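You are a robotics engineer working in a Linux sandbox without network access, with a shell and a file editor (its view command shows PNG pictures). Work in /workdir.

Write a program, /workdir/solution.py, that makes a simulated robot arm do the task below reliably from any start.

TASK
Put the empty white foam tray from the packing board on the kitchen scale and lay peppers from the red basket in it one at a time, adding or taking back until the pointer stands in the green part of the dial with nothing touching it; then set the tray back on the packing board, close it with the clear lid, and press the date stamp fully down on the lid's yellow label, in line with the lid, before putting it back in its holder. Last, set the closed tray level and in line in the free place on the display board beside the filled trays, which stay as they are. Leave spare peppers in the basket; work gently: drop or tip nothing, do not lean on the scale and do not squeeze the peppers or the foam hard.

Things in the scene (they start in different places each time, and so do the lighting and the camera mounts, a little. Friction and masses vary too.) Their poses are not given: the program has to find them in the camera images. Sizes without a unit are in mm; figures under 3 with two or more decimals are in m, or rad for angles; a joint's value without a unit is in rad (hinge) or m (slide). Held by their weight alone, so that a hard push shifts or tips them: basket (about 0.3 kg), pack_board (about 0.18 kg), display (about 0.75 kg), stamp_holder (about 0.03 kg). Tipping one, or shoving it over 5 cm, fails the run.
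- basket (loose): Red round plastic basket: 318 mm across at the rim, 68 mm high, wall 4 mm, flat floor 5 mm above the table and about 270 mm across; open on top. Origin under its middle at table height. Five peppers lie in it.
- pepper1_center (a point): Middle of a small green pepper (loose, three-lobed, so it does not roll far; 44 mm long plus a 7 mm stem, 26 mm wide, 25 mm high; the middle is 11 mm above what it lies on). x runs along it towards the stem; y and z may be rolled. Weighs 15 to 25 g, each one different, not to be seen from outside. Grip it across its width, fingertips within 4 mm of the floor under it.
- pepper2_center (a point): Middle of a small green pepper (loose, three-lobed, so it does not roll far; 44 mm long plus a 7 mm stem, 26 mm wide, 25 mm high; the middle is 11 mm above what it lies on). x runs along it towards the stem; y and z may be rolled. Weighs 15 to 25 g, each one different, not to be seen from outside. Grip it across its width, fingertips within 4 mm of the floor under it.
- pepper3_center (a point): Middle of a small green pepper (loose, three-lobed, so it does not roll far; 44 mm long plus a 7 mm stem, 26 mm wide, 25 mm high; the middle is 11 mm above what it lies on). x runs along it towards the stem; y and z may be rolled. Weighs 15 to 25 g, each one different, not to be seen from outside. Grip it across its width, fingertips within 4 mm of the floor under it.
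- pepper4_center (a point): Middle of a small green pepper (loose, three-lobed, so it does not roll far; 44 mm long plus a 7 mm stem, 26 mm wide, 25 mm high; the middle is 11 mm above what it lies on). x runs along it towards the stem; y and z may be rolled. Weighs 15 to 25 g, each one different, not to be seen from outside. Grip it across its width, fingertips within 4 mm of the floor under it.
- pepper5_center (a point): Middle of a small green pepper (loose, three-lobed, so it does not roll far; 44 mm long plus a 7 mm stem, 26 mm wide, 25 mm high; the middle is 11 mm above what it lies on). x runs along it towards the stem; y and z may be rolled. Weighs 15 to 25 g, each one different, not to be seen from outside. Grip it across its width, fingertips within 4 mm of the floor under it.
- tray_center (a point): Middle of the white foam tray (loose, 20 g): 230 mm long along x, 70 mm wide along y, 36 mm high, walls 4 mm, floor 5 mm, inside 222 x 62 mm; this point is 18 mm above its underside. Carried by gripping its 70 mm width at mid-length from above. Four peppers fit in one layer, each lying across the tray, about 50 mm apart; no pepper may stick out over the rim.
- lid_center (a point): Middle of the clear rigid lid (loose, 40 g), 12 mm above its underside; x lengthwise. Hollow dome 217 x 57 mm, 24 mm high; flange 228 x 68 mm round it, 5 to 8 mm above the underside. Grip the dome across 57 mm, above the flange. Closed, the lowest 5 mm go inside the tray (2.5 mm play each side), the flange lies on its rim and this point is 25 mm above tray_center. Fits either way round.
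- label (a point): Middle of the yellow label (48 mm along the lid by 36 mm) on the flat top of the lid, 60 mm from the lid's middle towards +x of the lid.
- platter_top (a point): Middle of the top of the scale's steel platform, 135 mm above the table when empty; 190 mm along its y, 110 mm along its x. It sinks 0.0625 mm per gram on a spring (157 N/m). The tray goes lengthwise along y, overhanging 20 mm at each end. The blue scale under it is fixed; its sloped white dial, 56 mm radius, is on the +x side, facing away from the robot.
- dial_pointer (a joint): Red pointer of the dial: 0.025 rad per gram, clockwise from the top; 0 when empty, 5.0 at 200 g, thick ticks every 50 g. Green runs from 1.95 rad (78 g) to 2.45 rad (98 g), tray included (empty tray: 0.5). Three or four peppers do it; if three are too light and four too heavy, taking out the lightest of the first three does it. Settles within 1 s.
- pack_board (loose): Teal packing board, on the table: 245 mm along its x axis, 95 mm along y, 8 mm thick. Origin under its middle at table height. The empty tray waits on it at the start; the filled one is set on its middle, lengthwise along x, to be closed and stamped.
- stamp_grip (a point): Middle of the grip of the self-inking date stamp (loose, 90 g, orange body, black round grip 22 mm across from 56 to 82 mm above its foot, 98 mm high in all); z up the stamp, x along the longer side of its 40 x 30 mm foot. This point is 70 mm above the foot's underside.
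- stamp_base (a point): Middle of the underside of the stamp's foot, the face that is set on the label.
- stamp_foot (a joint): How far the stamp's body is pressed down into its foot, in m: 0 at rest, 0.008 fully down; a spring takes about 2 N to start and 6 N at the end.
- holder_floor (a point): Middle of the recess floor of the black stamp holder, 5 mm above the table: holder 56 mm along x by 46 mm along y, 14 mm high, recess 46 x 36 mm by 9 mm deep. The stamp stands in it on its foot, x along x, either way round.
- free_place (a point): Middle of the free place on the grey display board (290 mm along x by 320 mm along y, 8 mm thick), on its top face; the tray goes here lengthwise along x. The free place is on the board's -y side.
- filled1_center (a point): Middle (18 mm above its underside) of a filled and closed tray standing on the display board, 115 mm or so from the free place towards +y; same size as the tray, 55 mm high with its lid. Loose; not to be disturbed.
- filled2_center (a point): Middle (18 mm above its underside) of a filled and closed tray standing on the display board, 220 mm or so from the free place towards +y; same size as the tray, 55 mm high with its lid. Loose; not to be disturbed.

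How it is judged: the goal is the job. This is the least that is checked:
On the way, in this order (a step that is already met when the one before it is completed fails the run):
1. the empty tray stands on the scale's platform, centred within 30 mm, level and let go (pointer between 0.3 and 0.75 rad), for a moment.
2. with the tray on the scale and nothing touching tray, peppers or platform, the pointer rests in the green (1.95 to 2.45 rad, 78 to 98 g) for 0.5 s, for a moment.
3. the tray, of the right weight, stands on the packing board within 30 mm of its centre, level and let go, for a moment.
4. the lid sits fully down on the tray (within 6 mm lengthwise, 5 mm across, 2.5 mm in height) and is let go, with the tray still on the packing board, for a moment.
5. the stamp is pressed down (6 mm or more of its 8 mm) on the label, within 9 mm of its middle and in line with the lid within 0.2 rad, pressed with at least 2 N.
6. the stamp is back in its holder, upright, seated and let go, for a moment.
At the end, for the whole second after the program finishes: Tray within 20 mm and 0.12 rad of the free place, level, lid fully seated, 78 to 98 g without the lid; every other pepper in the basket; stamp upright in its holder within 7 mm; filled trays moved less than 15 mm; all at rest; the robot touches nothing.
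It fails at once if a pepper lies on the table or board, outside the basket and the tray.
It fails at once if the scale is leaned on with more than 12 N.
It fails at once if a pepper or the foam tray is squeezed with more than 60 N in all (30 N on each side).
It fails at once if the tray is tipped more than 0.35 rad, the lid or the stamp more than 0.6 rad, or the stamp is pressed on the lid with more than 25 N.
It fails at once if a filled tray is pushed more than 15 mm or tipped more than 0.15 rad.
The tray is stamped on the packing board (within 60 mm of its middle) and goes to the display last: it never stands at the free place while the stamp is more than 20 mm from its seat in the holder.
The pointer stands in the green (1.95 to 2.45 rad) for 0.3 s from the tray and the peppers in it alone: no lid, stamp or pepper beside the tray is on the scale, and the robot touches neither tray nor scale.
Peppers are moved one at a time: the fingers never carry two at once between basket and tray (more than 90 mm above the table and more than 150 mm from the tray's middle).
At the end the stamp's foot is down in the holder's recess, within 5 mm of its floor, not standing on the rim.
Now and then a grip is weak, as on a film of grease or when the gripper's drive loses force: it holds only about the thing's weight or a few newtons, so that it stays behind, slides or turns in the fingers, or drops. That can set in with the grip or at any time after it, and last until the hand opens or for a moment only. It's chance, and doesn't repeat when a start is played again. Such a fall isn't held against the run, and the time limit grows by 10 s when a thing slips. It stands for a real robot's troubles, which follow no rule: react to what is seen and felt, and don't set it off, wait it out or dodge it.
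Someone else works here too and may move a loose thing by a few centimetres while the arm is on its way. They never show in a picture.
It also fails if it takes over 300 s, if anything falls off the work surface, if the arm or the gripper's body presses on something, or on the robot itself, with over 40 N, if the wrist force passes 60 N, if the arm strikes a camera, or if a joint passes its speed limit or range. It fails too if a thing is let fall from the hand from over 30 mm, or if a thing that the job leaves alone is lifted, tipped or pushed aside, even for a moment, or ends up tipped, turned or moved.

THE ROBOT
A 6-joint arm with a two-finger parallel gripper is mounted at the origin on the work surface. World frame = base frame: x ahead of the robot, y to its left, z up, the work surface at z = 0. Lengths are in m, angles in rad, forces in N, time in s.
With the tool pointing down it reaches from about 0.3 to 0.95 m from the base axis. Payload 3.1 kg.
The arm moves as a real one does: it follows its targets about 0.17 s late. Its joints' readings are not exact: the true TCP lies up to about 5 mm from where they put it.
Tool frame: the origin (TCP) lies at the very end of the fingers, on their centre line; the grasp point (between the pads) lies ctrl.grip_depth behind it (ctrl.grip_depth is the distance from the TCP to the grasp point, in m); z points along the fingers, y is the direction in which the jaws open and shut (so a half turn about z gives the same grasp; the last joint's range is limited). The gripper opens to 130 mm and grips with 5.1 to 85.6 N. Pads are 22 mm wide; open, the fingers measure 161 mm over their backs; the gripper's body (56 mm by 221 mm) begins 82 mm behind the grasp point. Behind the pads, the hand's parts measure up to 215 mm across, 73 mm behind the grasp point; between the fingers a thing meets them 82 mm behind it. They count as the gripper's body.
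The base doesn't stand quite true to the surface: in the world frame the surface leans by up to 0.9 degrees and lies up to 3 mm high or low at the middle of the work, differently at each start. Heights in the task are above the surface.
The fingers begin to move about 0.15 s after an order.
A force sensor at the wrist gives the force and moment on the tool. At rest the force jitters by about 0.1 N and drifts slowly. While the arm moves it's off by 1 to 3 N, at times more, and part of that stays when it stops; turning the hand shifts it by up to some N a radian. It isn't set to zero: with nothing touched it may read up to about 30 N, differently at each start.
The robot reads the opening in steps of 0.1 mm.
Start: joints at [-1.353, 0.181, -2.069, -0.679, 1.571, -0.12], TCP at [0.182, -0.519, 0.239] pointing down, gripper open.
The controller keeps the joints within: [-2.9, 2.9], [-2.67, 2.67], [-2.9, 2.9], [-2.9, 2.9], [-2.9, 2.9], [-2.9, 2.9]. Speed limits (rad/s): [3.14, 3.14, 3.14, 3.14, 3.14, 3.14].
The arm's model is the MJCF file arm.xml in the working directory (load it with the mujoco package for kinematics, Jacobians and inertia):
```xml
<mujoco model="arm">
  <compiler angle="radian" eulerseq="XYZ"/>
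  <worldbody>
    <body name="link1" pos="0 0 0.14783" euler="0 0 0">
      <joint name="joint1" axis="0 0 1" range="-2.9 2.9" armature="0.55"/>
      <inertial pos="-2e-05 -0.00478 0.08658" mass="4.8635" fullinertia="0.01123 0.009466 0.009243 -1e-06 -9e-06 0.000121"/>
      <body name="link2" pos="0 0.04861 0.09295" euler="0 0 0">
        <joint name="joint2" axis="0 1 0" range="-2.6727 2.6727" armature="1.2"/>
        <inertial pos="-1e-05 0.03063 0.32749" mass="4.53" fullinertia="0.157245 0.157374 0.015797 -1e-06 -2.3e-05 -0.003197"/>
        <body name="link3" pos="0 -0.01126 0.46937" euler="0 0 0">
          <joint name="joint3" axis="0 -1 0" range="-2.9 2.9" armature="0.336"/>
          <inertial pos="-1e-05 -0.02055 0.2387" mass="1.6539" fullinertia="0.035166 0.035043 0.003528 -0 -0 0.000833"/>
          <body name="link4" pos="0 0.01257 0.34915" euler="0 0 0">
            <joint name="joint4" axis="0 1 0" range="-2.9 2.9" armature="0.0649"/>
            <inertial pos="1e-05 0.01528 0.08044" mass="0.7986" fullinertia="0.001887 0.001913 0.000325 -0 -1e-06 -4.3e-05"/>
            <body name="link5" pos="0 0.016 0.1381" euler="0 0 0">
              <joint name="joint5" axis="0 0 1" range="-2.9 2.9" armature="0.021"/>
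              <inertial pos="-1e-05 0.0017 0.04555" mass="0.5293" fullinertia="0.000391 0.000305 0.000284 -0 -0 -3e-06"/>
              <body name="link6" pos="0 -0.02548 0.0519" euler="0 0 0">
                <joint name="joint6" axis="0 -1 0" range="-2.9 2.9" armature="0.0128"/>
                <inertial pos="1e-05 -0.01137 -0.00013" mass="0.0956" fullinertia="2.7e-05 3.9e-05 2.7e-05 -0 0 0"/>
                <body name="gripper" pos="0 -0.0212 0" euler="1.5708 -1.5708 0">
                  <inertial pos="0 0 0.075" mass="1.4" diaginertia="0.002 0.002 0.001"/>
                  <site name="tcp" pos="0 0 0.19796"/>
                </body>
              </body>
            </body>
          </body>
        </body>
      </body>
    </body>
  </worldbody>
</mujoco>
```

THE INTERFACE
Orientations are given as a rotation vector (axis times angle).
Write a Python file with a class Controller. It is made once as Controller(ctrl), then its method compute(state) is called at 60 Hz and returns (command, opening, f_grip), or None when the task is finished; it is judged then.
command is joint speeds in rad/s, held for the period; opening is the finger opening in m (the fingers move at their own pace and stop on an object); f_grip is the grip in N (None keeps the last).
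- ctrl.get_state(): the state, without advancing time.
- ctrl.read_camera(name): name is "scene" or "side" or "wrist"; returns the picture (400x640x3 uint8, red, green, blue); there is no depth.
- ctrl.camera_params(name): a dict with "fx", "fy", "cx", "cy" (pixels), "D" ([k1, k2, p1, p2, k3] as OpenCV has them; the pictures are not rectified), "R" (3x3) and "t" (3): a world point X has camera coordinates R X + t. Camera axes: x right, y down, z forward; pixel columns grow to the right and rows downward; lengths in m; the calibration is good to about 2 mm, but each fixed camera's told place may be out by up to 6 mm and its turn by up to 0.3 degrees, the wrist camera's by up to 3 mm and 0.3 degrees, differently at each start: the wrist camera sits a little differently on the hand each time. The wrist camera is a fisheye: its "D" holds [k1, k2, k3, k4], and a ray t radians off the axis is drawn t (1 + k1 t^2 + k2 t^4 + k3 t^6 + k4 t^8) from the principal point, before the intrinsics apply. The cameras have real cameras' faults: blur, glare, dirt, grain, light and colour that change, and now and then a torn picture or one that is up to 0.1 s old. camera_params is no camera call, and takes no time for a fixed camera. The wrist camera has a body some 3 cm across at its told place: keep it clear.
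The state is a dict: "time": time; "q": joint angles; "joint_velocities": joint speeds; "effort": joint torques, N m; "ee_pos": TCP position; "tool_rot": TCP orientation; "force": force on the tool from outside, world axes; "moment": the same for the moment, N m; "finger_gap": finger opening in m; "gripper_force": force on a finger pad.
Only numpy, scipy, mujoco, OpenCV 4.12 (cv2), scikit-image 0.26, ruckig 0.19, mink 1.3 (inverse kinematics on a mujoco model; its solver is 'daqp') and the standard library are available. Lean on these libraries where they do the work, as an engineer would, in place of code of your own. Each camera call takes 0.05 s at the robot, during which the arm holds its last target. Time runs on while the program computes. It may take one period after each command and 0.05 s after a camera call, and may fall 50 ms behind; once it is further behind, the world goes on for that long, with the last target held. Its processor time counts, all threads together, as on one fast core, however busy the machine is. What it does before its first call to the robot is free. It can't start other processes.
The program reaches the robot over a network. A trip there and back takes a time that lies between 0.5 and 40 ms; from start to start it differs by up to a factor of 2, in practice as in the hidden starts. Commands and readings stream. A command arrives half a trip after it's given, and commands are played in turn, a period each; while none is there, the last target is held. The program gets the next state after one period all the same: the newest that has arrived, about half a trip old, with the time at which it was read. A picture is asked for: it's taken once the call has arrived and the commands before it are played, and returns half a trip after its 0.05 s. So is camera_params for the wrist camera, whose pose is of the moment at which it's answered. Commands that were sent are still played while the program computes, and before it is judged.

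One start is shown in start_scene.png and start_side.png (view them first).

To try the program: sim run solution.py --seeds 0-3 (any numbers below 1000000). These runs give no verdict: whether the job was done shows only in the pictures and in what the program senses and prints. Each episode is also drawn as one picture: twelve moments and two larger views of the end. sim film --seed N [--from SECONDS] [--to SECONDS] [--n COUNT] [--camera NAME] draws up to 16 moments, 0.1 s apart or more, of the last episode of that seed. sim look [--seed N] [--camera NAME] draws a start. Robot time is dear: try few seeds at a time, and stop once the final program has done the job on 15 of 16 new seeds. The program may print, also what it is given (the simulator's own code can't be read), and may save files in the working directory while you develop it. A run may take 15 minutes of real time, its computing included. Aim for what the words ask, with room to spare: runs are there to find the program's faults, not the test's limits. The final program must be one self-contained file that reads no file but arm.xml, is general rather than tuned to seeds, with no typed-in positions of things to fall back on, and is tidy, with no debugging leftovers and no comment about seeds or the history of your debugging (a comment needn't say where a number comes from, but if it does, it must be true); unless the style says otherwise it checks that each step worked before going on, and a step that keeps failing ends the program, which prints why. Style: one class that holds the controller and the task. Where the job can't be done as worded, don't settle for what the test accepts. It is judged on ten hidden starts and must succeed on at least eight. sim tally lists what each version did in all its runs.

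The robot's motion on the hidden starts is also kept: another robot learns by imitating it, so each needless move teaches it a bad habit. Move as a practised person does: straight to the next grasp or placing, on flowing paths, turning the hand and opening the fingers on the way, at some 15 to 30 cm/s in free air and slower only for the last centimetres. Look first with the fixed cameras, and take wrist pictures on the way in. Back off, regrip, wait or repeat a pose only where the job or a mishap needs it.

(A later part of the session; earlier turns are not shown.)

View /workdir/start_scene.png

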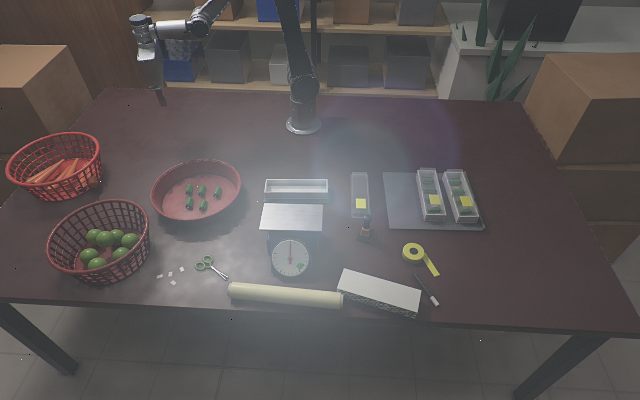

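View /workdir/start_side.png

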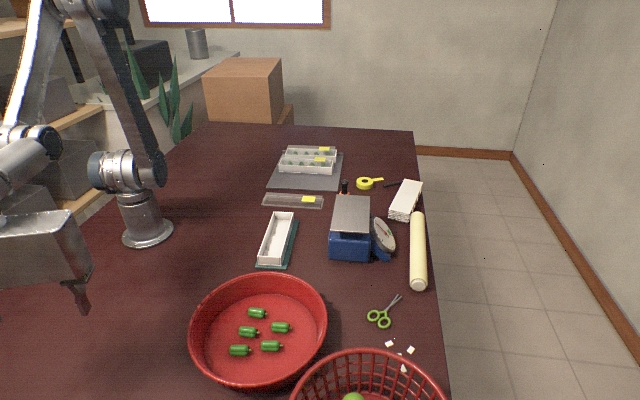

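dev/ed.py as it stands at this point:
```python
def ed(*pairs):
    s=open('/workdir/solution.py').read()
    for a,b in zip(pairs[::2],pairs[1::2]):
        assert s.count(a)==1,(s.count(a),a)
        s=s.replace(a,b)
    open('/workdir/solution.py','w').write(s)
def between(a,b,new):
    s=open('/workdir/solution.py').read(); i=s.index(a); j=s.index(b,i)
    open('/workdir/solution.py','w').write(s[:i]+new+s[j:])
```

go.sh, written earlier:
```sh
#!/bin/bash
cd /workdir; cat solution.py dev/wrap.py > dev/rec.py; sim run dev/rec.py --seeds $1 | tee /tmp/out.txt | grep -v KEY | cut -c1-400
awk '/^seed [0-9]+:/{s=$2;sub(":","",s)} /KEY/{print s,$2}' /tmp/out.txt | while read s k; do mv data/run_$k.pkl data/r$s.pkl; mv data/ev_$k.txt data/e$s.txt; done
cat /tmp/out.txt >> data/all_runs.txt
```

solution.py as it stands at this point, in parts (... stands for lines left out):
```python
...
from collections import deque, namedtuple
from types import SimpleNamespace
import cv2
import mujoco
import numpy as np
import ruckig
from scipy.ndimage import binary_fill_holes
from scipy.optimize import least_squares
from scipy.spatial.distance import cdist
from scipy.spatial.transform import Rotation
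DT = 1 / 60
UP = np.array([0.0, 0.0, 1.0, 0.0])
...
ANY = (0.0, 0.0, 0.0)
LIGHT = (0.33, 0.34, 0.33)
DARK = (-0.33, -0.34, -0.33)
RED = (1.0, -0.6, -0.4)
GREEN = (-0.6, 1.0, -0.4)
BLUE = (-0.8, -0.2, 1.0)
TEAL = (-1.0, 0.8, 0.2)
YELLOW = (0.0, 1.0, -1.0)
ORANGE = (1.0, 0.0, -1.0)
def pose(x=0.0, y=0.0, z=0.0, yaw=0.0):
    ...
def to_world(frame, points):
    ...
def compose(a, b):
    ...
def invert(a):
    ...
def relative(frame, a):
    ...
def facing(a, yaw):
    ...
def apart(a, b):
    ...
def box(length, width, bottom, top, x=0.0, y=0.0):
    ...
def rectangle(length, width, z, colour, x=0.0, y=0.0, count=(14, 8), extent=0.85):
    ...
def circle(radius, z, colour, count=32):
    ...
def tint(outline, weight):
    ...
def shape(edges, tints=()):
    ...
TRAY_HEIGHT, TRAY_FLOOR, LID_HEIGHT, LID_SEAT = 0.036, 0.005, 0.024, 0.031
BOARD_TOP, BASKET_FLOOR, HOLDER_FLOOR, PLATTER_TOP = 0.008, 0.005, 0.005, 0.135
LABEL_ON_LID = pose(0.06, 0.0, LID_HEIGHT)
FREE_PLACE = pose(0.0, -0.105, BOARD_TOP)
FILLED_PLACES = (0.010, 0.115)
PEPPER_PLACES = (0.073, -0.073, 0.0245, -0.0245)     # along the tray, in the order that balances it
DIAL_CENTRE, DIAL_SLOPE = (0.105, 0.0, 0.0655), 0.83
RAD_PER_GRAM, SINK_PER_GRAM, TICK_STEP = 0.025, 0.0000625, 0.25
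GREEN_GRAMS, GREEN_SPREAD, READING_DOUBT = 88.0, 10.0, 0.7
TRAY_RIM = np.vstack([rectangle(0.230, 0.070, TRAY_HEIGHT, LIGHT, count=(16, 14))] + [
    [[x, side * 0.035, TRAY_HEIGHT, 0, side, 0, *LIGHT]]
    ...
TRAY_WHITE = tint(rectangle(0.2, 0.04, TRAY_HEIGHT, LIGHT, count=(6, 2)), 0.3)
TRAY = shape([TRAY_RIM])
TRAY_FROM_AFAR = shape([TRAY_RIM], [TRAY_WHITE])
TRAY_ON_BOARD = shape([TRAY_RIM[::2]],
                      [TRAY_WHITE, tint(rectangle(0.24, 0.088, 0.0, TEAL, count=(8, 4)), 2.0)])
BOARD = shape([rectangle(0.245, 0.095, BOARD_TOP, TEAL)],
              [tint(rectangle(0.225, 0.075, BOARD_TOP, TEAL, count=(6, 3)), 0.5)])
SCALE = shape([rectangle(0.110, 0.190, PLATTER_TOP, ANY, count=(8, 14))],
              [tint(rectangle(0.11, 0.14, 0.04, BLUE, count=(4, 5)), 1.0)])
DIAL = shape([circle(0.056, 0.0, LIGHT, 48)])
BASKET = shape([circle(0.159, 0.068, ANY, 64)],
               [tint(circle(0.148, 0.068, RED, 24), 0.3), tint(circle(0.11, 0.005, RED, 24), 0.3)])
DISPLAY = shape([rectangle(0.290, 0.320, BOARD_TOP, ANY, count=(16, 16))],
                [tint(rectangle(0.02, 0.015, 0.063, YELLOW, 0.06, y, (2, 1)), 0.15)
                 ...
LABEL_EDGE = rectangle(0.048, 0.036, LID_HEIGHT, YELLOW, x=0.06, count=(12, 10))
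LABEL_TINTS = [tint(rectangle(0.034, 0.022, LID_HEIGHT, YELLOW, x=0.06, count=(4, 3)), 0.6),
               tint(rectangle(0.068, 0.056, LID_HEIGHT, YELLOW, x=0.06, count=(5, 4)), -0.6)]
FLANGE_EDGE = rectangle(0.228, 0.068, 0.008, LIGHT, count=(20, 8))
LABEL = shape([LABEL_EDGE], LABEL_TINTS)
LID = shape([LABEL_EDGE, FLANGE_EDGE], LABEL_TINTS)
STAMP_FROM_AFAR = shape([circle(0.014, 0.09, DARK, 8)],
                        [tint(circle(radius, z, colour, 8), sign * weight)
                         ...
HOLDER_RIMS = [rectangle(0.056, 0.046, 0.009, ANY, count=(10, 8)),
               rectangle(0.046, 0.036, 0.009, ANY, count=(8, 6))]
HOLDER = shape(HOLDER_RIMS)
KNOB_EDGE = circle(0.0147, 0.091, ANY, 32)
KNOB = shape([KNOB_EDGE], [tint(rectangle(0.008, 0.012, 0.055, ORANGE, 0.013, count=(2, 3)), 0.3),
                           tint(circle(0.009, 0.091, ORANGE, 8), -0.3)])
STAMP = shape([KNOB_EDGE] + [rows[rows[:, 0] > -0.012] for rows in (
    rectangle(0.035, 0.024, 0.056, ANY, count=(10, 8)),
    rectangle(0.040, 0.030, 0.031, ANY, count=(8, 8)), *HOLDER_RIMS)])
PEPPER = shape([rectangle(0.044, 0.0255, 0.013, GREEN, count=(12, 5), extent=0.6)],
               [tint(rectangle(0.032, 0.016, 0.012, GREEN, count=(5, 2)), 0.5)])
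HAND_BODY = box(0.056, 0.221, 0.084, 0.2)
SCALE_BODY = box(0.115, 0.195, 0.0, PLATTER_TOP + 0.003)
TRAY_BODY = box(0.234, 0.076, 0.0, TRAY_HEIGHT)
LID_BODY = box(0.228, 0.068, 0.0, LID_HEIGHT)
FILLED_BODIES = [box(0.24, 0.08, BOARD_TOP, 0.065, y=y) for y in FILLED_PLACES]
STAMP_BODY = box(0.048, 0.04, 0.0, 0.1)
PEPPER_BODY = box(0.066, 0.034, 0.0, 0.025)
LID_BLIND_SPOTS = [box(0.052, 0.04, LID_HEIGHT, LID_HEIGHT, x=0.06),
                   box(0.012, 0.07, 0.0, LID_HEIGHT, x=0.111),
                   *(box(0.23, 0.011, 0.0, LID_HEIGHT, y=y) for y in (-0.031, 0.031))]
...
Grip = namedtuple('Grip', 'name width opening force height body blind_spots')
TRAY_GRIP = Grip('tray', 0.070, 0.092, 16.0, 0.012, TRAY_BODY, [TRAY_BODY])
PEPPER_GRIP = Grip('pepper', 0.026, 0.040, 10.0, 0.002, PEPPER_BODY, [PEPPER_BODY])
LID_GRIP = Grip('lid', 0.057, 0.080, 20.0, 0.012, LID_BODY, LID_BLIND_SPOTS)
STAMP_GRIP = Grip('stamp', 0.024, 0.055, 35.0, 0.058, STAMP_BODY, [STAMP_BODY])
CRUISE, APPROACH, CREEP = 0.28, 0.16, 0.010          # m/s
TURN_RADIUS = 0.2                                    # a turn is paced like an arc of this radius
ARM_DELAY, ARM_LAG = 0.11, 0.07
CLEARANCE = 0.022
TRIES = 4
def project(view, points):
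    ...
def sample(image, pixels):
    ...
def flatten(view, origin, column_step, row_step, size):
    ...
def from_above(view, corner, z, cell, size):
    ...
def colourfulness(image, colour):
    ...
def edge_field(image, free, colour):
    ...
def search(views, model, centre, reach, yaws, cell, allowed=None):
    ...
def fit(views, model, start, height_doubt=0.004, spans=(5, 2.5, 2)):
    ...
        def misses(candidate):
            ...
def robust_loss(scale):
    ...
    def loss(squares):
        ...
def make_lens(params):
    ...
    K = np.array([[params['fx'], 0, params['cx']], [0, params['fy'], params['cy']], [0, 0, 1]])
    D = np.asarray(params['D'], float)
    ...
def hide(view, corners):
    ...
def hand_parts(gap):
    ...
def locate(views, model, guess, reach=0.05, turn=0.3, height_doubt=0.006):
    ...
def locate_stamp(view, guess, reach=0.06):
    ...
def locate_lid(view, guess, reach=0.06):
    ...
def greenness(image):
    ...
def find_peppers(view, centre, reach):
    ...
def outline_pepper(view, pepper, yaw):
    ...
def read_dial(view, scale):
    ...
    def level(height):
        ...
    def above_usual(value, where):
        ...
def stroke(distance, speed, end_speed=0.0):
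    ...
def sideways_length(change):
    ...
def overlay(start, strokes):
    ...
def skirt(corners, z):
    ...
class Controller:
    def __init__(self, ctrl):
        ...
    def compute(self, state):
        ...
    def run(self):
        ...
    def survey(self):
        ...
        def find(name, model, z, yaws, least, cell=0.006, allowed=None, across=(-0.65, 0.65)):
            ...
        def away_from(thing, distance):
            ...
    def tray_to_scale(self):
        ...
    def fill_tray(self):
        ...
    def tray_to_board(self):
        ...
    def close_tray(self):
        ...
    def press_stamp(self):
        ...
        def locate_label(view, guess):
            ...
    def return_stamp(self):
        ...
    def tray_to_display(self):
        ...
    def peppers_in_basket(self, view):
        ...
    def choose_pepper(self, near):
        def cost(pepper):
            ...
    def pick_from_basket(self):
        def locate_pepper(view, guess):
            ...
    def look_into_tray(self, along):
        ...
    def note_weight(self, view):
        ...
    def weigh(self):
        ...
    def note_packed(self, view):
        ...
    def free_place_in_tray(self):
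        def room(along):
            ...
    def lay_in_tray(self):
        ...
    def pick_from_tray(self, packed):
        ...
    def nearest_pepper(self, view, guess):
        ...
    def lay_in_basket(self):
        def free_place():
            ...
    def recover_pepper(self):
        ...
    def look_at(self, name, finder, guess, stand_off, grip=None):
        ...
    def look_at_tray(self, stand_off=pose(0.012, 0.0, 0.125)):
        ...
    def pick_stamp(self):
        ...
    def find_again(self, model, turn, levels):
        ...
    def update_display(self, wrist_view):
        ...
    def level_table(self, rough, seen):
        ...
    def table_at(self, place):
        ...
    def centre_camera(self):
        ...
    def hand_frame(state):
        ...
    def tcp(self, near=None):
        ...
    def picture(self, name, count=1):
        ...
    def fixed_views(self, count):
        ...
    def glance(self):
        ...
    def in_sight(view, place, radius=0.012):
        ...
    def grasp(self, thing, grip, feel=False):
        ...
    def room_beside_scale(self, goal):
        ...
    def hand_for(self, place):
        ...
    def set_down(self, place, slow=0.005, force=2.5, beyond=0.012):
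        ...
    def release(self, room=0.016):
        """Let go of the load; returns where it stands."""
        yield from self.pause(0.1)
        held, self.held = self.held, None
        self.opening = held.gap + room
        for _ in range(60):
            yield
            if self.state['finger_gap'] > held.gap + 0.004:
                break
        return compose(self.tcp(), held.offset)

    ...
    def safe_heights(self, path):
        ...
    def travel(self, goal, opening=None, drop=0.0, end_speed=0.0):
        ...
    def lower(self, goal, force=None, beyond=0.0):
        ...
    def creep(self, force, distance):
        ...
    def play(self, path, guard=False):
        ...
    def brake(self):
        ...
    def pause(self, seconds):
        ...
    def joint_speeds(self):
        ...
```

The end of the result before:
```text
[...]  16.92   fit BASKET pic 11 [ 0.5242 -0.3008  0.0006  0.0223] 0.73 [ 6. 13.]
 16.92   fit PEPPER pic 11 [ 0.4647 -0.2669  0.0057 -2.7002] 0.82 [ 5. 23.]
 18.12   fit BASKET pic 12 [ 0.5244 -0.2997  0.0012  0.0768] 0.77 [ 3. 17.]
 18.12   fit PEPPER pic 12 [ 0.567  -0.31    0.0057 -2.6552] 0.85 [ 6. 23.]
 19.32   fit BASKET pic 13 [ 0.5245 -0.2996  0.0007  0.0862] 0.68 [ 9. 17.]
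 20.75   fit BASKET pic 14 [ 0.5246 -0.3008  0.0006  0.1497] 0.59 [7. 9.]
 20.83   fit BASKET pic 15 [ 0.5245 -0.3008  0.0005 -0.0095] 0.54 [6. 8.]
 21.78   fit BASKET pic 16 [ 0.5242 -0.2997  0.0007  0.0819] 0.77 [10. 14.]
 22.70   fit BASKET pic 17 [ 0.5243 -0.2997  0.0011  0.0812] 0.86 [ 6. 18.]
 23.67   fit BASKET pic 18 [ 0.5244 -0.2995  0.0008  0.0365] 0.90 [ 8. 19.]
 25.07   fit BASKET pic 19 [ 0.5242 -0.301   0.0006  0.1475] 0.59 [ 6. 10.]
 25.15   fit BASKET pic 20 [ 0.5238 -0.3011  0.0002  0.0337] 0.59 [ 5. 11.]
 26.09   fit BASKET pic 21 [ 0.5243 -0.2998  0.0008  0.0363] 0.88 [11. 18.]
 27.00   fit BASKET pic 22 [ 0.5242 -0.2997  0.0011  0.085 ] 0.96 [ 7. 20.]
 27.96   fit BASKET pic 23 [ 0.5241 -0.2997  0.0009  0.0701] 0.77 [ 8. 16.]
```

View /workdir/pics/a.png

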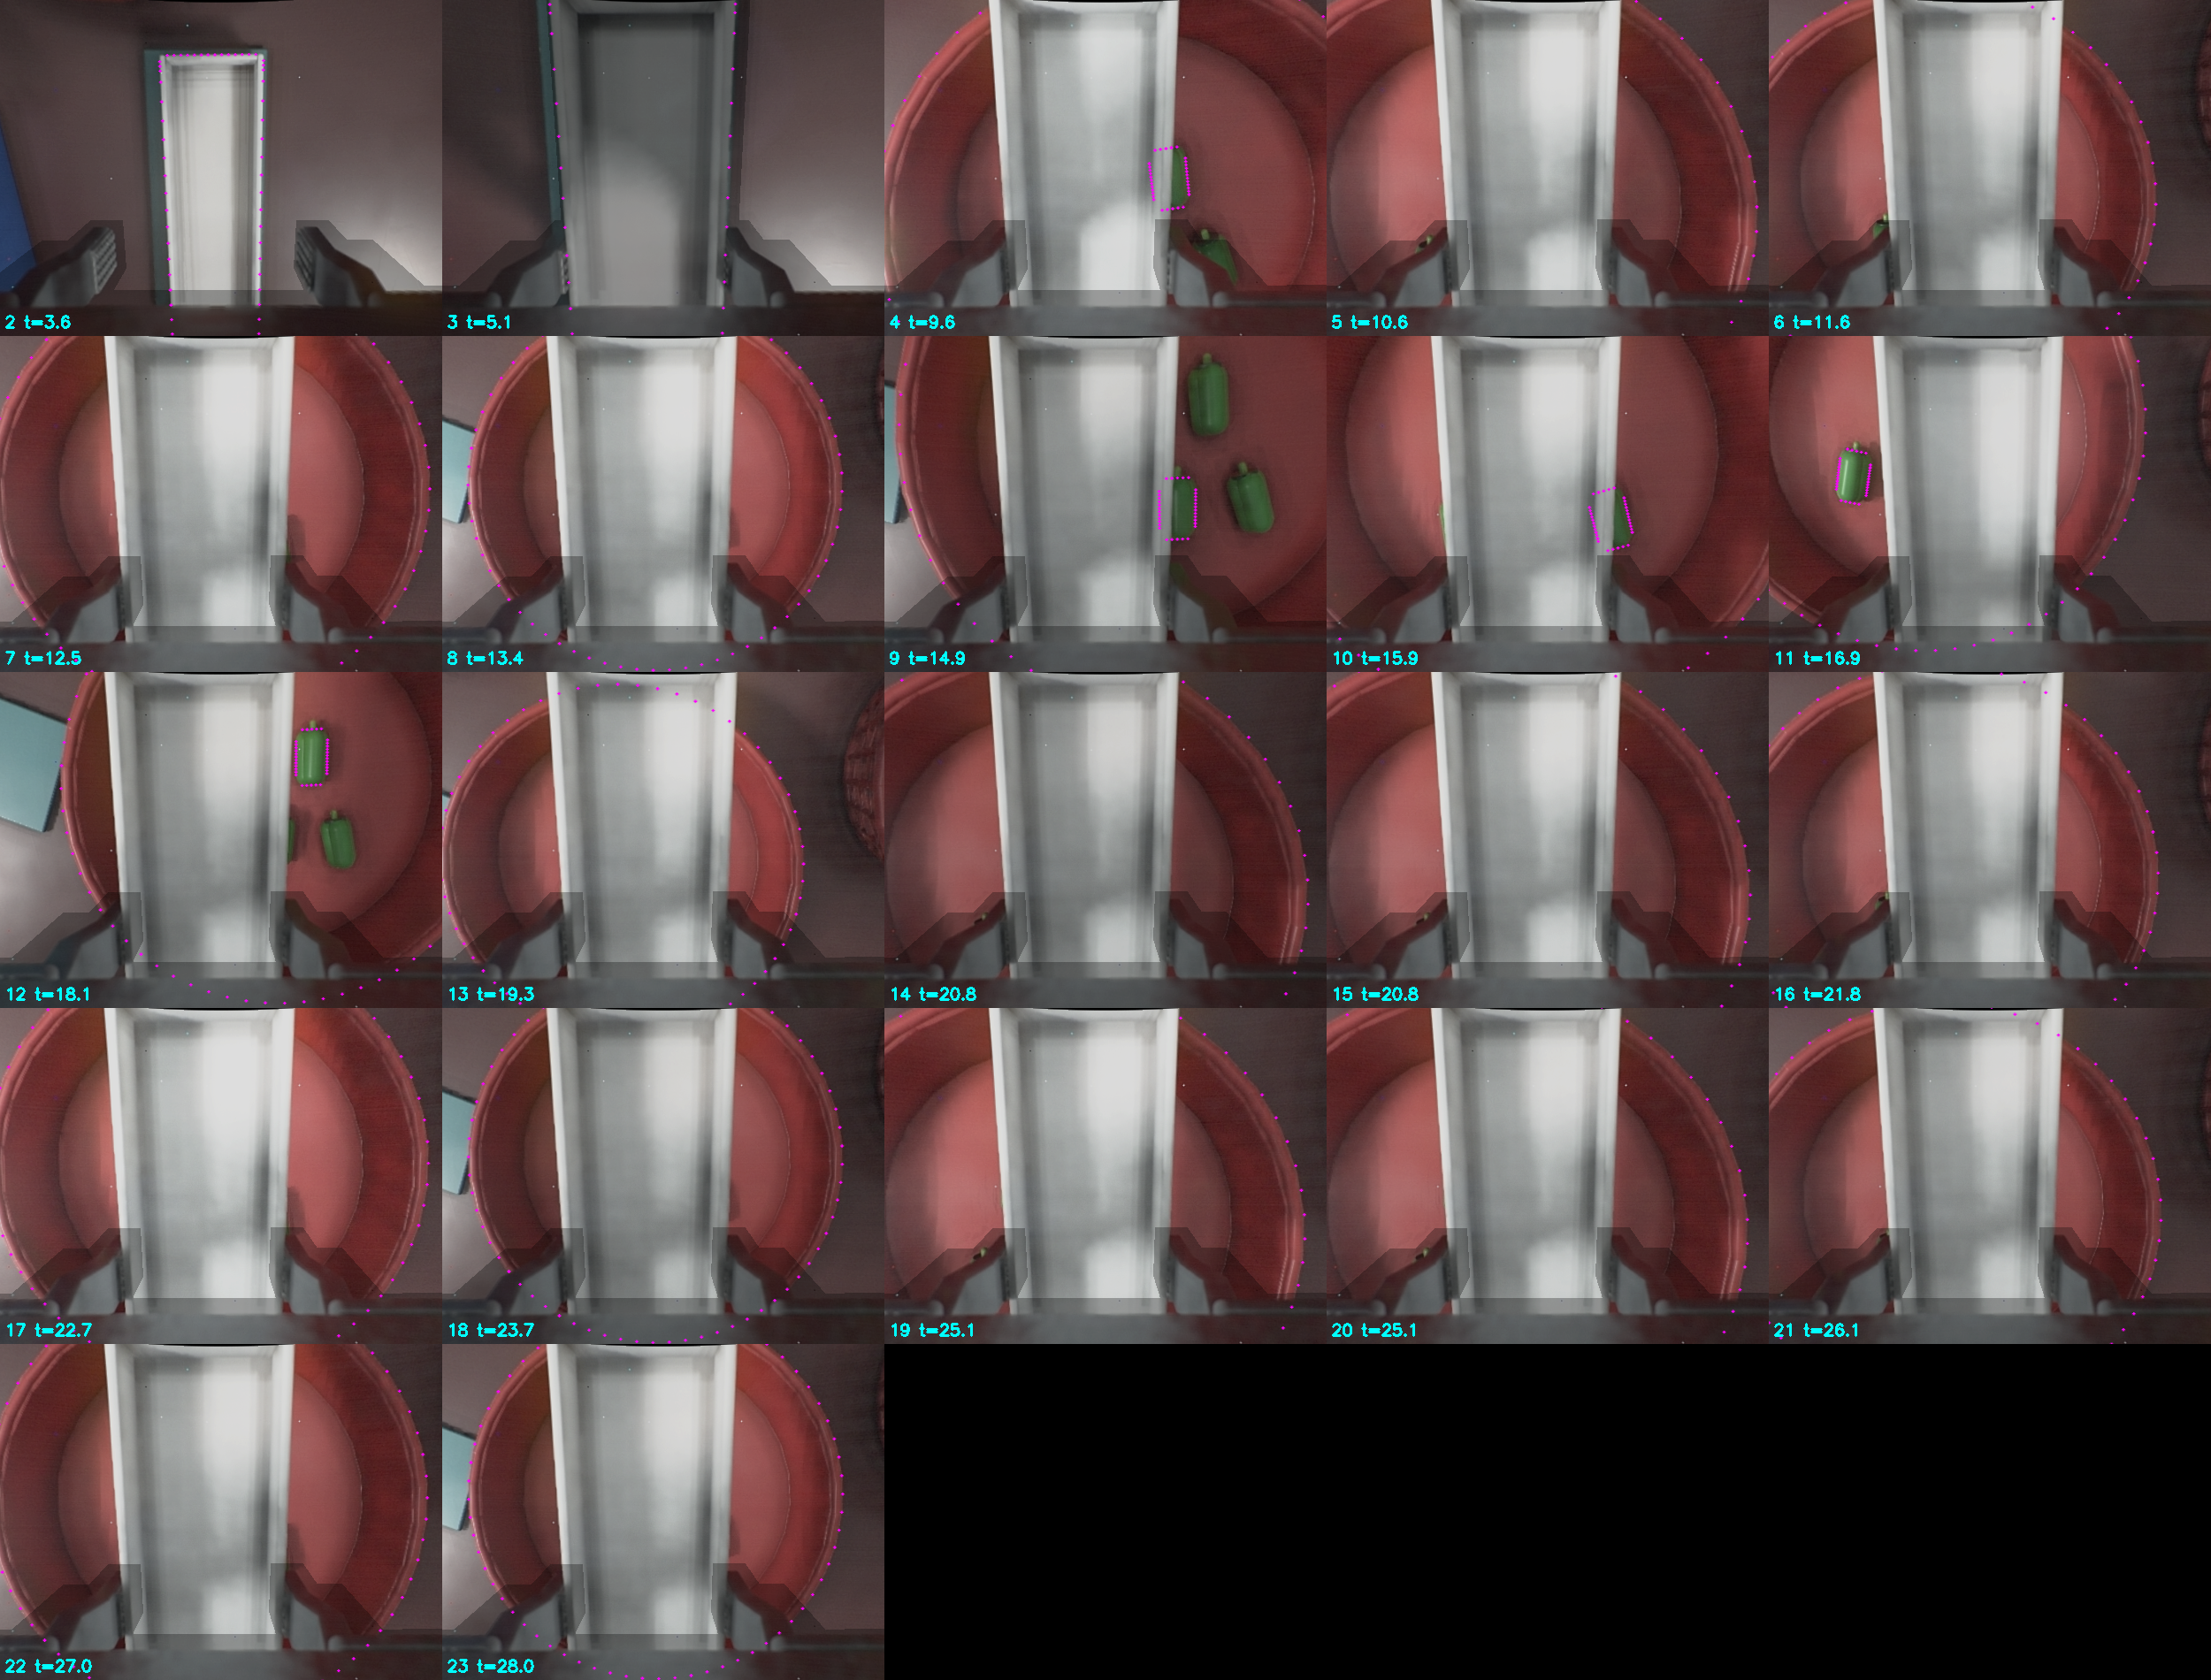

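```bash
cd /workdir/dev; python - <<'E'
from ed import *
ed("        self.opening = held.gap + room\n","        self.opening, self.in_contact = held.gap + room, True\n")
E
./go.sh 1; cat ../data/e1.txt | grep -vE "search|fit DIAL"; python rv.py 1
```

View /workdir/pics/a.png

```text
seed 1: ran (59.08 s, 0.38 s of it while the program computed)
  peaks (forces smoothed over 0.04 s; joint_speed as a share of its limit): {'wrist_N': 9.26, 'joint_speed': 0.58}
  printed:
    57.5 s, closing the tray: the lid slipped from the fingers
    Traceback (most recent call last):
      File "/workdir/dev/rec.py", line 1236, in compute
        try: r=super().compute(st)
               ~~~~~~~~~~~~~~~^^^^
      File "/workdir/dev/rec.py", line 543, in compute
        next(self.task)
        ~~~~^^^^^^^^^^^
      File "/workdir/dev/rec.py", line 562, in run
        yield from step()
      File "/workdir/dev/rec.py", line 658, in close_tray
        if self.lost:
           ^^^^^^^^^
    ValueError: The truth value of an array with more than one element is ambiguous. Use a.any() or a.all()
seed 1 drawn, picture: /workdir/pics/film_16_1.png
1 run
  0.03   fit SCALE pic 1 [ 0.6693  0.0104 -0.0069  0.1968] 0.88 [52. 25.]
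  0.03   fit BASKET pic 1 [ 0.5219 -0.299  -0.0077  0.0832] 0.88 [60. 52.]
  0.03   fit DISPLAY pic 1 [ 0.4687  0.5091 -0.0038  0.0226] 0.84 [55. 52.]
  0.03   fit TRAY_ON_BOARD pic 1 [ 0.4455 -0.0019  0.0056 -1.4974] 0.99 [27. 44.]
  0.03   fit LID pic 1 [ 0.6267  0.26   -0.004   0.0841] 0.91 [46. 68.]
  3.54   fit TRAY pic 2 [ 0.448   0.0002  0.0113 -1.4864] 0.98 [14. 29.]
  3.54 GRASP tray [ 0.448   0.0002  0.0113 -1.4864]
  4.99  held [-0.0012  0.     -0.011   0.    ] gap 0.0699 F 16.0 err [-0.6299 -1.2376 -1.0064 -1.7943] z 0.0113
  4.99   fit TRAY pic 3 [ 0.4494  0.0003  0.0111 -1.4867] 0.94 [ 0. 15.]
  6.92 RELEASE tray [-0.0012  0.     -0.011   0.    ] err [0.075  0.5121 4.3043 1.2119]
  7.22  at [ 0.6694  0.0104  0.1332 -1.3734]
  9.56   fit BASKET pic 4 [ 0.5242 -0.2999  0.0011  0.0328] 0.77 [ 7. 13.]
  9.56   fit PEPPER pic 4 [ 0.5454 -0.259   0.0058 -2.834 ] 0.68 [ 6. 17.]
  9.56 GRASP pepper [ 0.5482 -0.2581  0.0058  0.3076]
 11.01  creep (2.0, 0.02) True went 4.0 err [-0.049   1.1738 -0.8083  0.2934]
 11.59  held [ 0.0007 -0.     -0.0005  0.    ] gap 0.0247 F 10.0 err [-0.9494  0.8114 -1.5017 -2.2653] z 0.0088
 13.49   fit TRAY pic 5 [ 0.668   0.0094  0.1366 -1.3719] 0.98 [22. 27.]
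 13.49   DIAL 20.97
 14.29 RELEASE pepper [ 0.0007 -0.     -0.0005  0.    ] err [ 0.3929  0.4593  4.3709 -0.3025]
 14.61  at [ 0.6831 -0.0627  0.1414  0.1976]
 16.73   fit BASKET pic 6 [ 0.5226 -0.3036  0.0039  0.0554] 0.40 [3. 7.]
 16.73   fit PEPPER pic 6 [ 0.5659 -0.3114  0.0088 -2.6877] 0.50 [ 4. 13.]
 16.73 GRASP pepper [ 0.5686 -0.31    0.0088  0.4539]
 18.08  held [ 0.0003 -0.     -0.0014  0.    ] gap 0.0249 F 9.9 err [-0.3693 -0.003  -0.6085 -1.4347] z 0.0088
 20.42   fit TRAY pic 7 [ 0.6687  0.01    0.1341 -1.3709] 0.95 [23. 31.]
 20.42   DIAL 37.87
 21.23 RELEASE pepper [ 0.0003 -0.     -0.0014  0.    ] err [ 0.9735 -0.7016  5.367   0.1953]
 21.54  at [0.6552 0.0808 0.1395 0.2005]
 24.09   fit BASKET pic 8 [ 0.5148 -0.3096  0.0038  0.1632] 0.29 [1. 4.]
 24.09   fit PEPPER pic 8 [ 0.4655 -0.2663  0.0088 -2.7411] 0.59 [ 5. 15.]
 24.09 GRASP pepper [ 0.4683 -0.2652  0.0088  0.4005]
 25.45  held [-0.0004 -0.     -0.0013  0.    ] gap 0.0249 F 10.0 err [-0.0264  0.9647 -0.693  -0.8851] z 0.0088
 27.50   fit TRAY pic 9 [ 0.6683  0.0098  0.1338 -1.3719] 0.92 [27. 29.]
 27.50   DIAL 60.14
 28.29 RELEASE pepper [-0.0004 -0.     -0.0013  0.    ] err [ 0.8666 -0.3121  5.5142  0.121 ]
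 28.61  at [ 0.6742 -0.0148  0.1395  0.1993]
 29.52   fit TRAY pic 10 [ 0.6682  0.0097  0.1323 -1.3721] 0.97 [28. 33.]
 29.52   DIAL 76.90
 29.83   DIAL 76.92
 31.92   fit BASKET pic 12 [ 0.5288 -0.2991  0.0038  0.0772] 0.30 [1. 6.]
 31.92   fit PEPPER pic 12 [ 0.4924 -0.3179  0.0088 -2.79  ] 0.59 [ 4. 16.]
 31.92 GRASP pepper [ 0.4952 -0.3169  0.0088  0.3516]
 33.30  held [ 0.0001 -0.     -0.001   0.    ] gap 0.0249 F 9.9 err [-0.2959  0.4119 -0.9712 -1.6141] z 0.0088
 35.57   fit TRAY pic 13 [ 0.6684  0.0098  0.1319 -1.3715] 0.93 [28. 29.]
 35.57   DIAL 76.69
 36.37 RELEASE pepper [ 0.0001 -0.     -0.001   0.    ] err [ 0.8853 -0.5576  5.5254  0.0246]
 36.68  at [0.6646 0.0332 0.1375 0.1997]
 37.60   fit TRAY pic 14 [ 0.6685  0.0098  0.1305 -1.3719] 0.98 [28. 31.]
 37.60   DIAL 99.19
 37.92   DIAL 99.16
 38.82   fit PEPPER pic 16 [ 0.6702 -0.0165  0.1355 -2.9062] 0.41 [ 3. 11.]
 38.82 GRASP pepper [ 0.6732 -0.0158  0.1355  0.2354]
 39.95  held [-0.0012 -0.     -0.0024 -0.    ] gap 0.0249 F 10.0 err [0.7907 1.9981 0.429  2.5647] z 0.1355
 43.70  creep (2.0, 0.017) True went 5.5 err [ 0.5211  1.2465 -0.5053  0.0952]
 43.70 RELEASE pepper [-0.0012 -0.     -0.0024 -0.    ] err [ 0.5211  1.2465 -0.5053  0.0952]
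 44.00  at [ 0.5586 -0.2376  0.0078  0.2362]
 45.78   fit TRAY pic 18 [ 0.668   0.0095  0.1323 -1.3725] 0.98 [24. 32.]
 45.78   DIAL 81.43
 46.09   DIAL 81.52
 48.03   fit TRAY pic 20 [ 0.6696  0.0109  0.1312 -1.3739] 1.00 [14. 32.]
 48.03   fit BOARD pic 20 [ 0.4531 -0.0014  0.0034 -1.491 ] 0.81 [ 8. 17.]
 48.03 GRASP tray [ 0.6696  0.0109  0.1312 -1.3739]
 49.52  held [ 0.0012  0.     -0.0126 -0.    ] gap 0.0699 F 16.0 err [-0.2707  1.1909  0.65    0.5522] z 0.1312
 52.26  creep (2.5, 0.017) True went 5.4 err [-0.1116  0.1044 -0.1934  0.0715]
 52.26 RELEASE tray [ 0.0012  0.     -0.0126 -0.    ] err [-0.1116  0.1044 -0.1934  0.0715]
 52.56  at [ 0.4532 -0.0009  0.0106 -1.4907]
 53.73   fit TRAY pic 21 [ 0.4538 -0.0017  0.011  -1.4911] 1.00 [14. 32.]
 55.70   fit LID pic 22 [0.6248 0.2625 0.0038 0.0948] 1.00 [28. 57.]
 55.70   fit ? pic 22 [0.6247 0.2625 0.0036 0.095 ] 1.00 [ 8. 33.]
 55.70   fit LID pic 22 [0.6248 0.2625 0.0037 0.0947] 1.00 [28. 57.]
 55.70 GRASP lid [0.6248 0.2625 0.0037 0.0947]
 57.08  held [-0.0001 -0.     -0.0115  0.    ] gap 0.0569 F 20.0 err [ 0.0623  0.6213 -0.451  -0.175 ] z 0.0037
```

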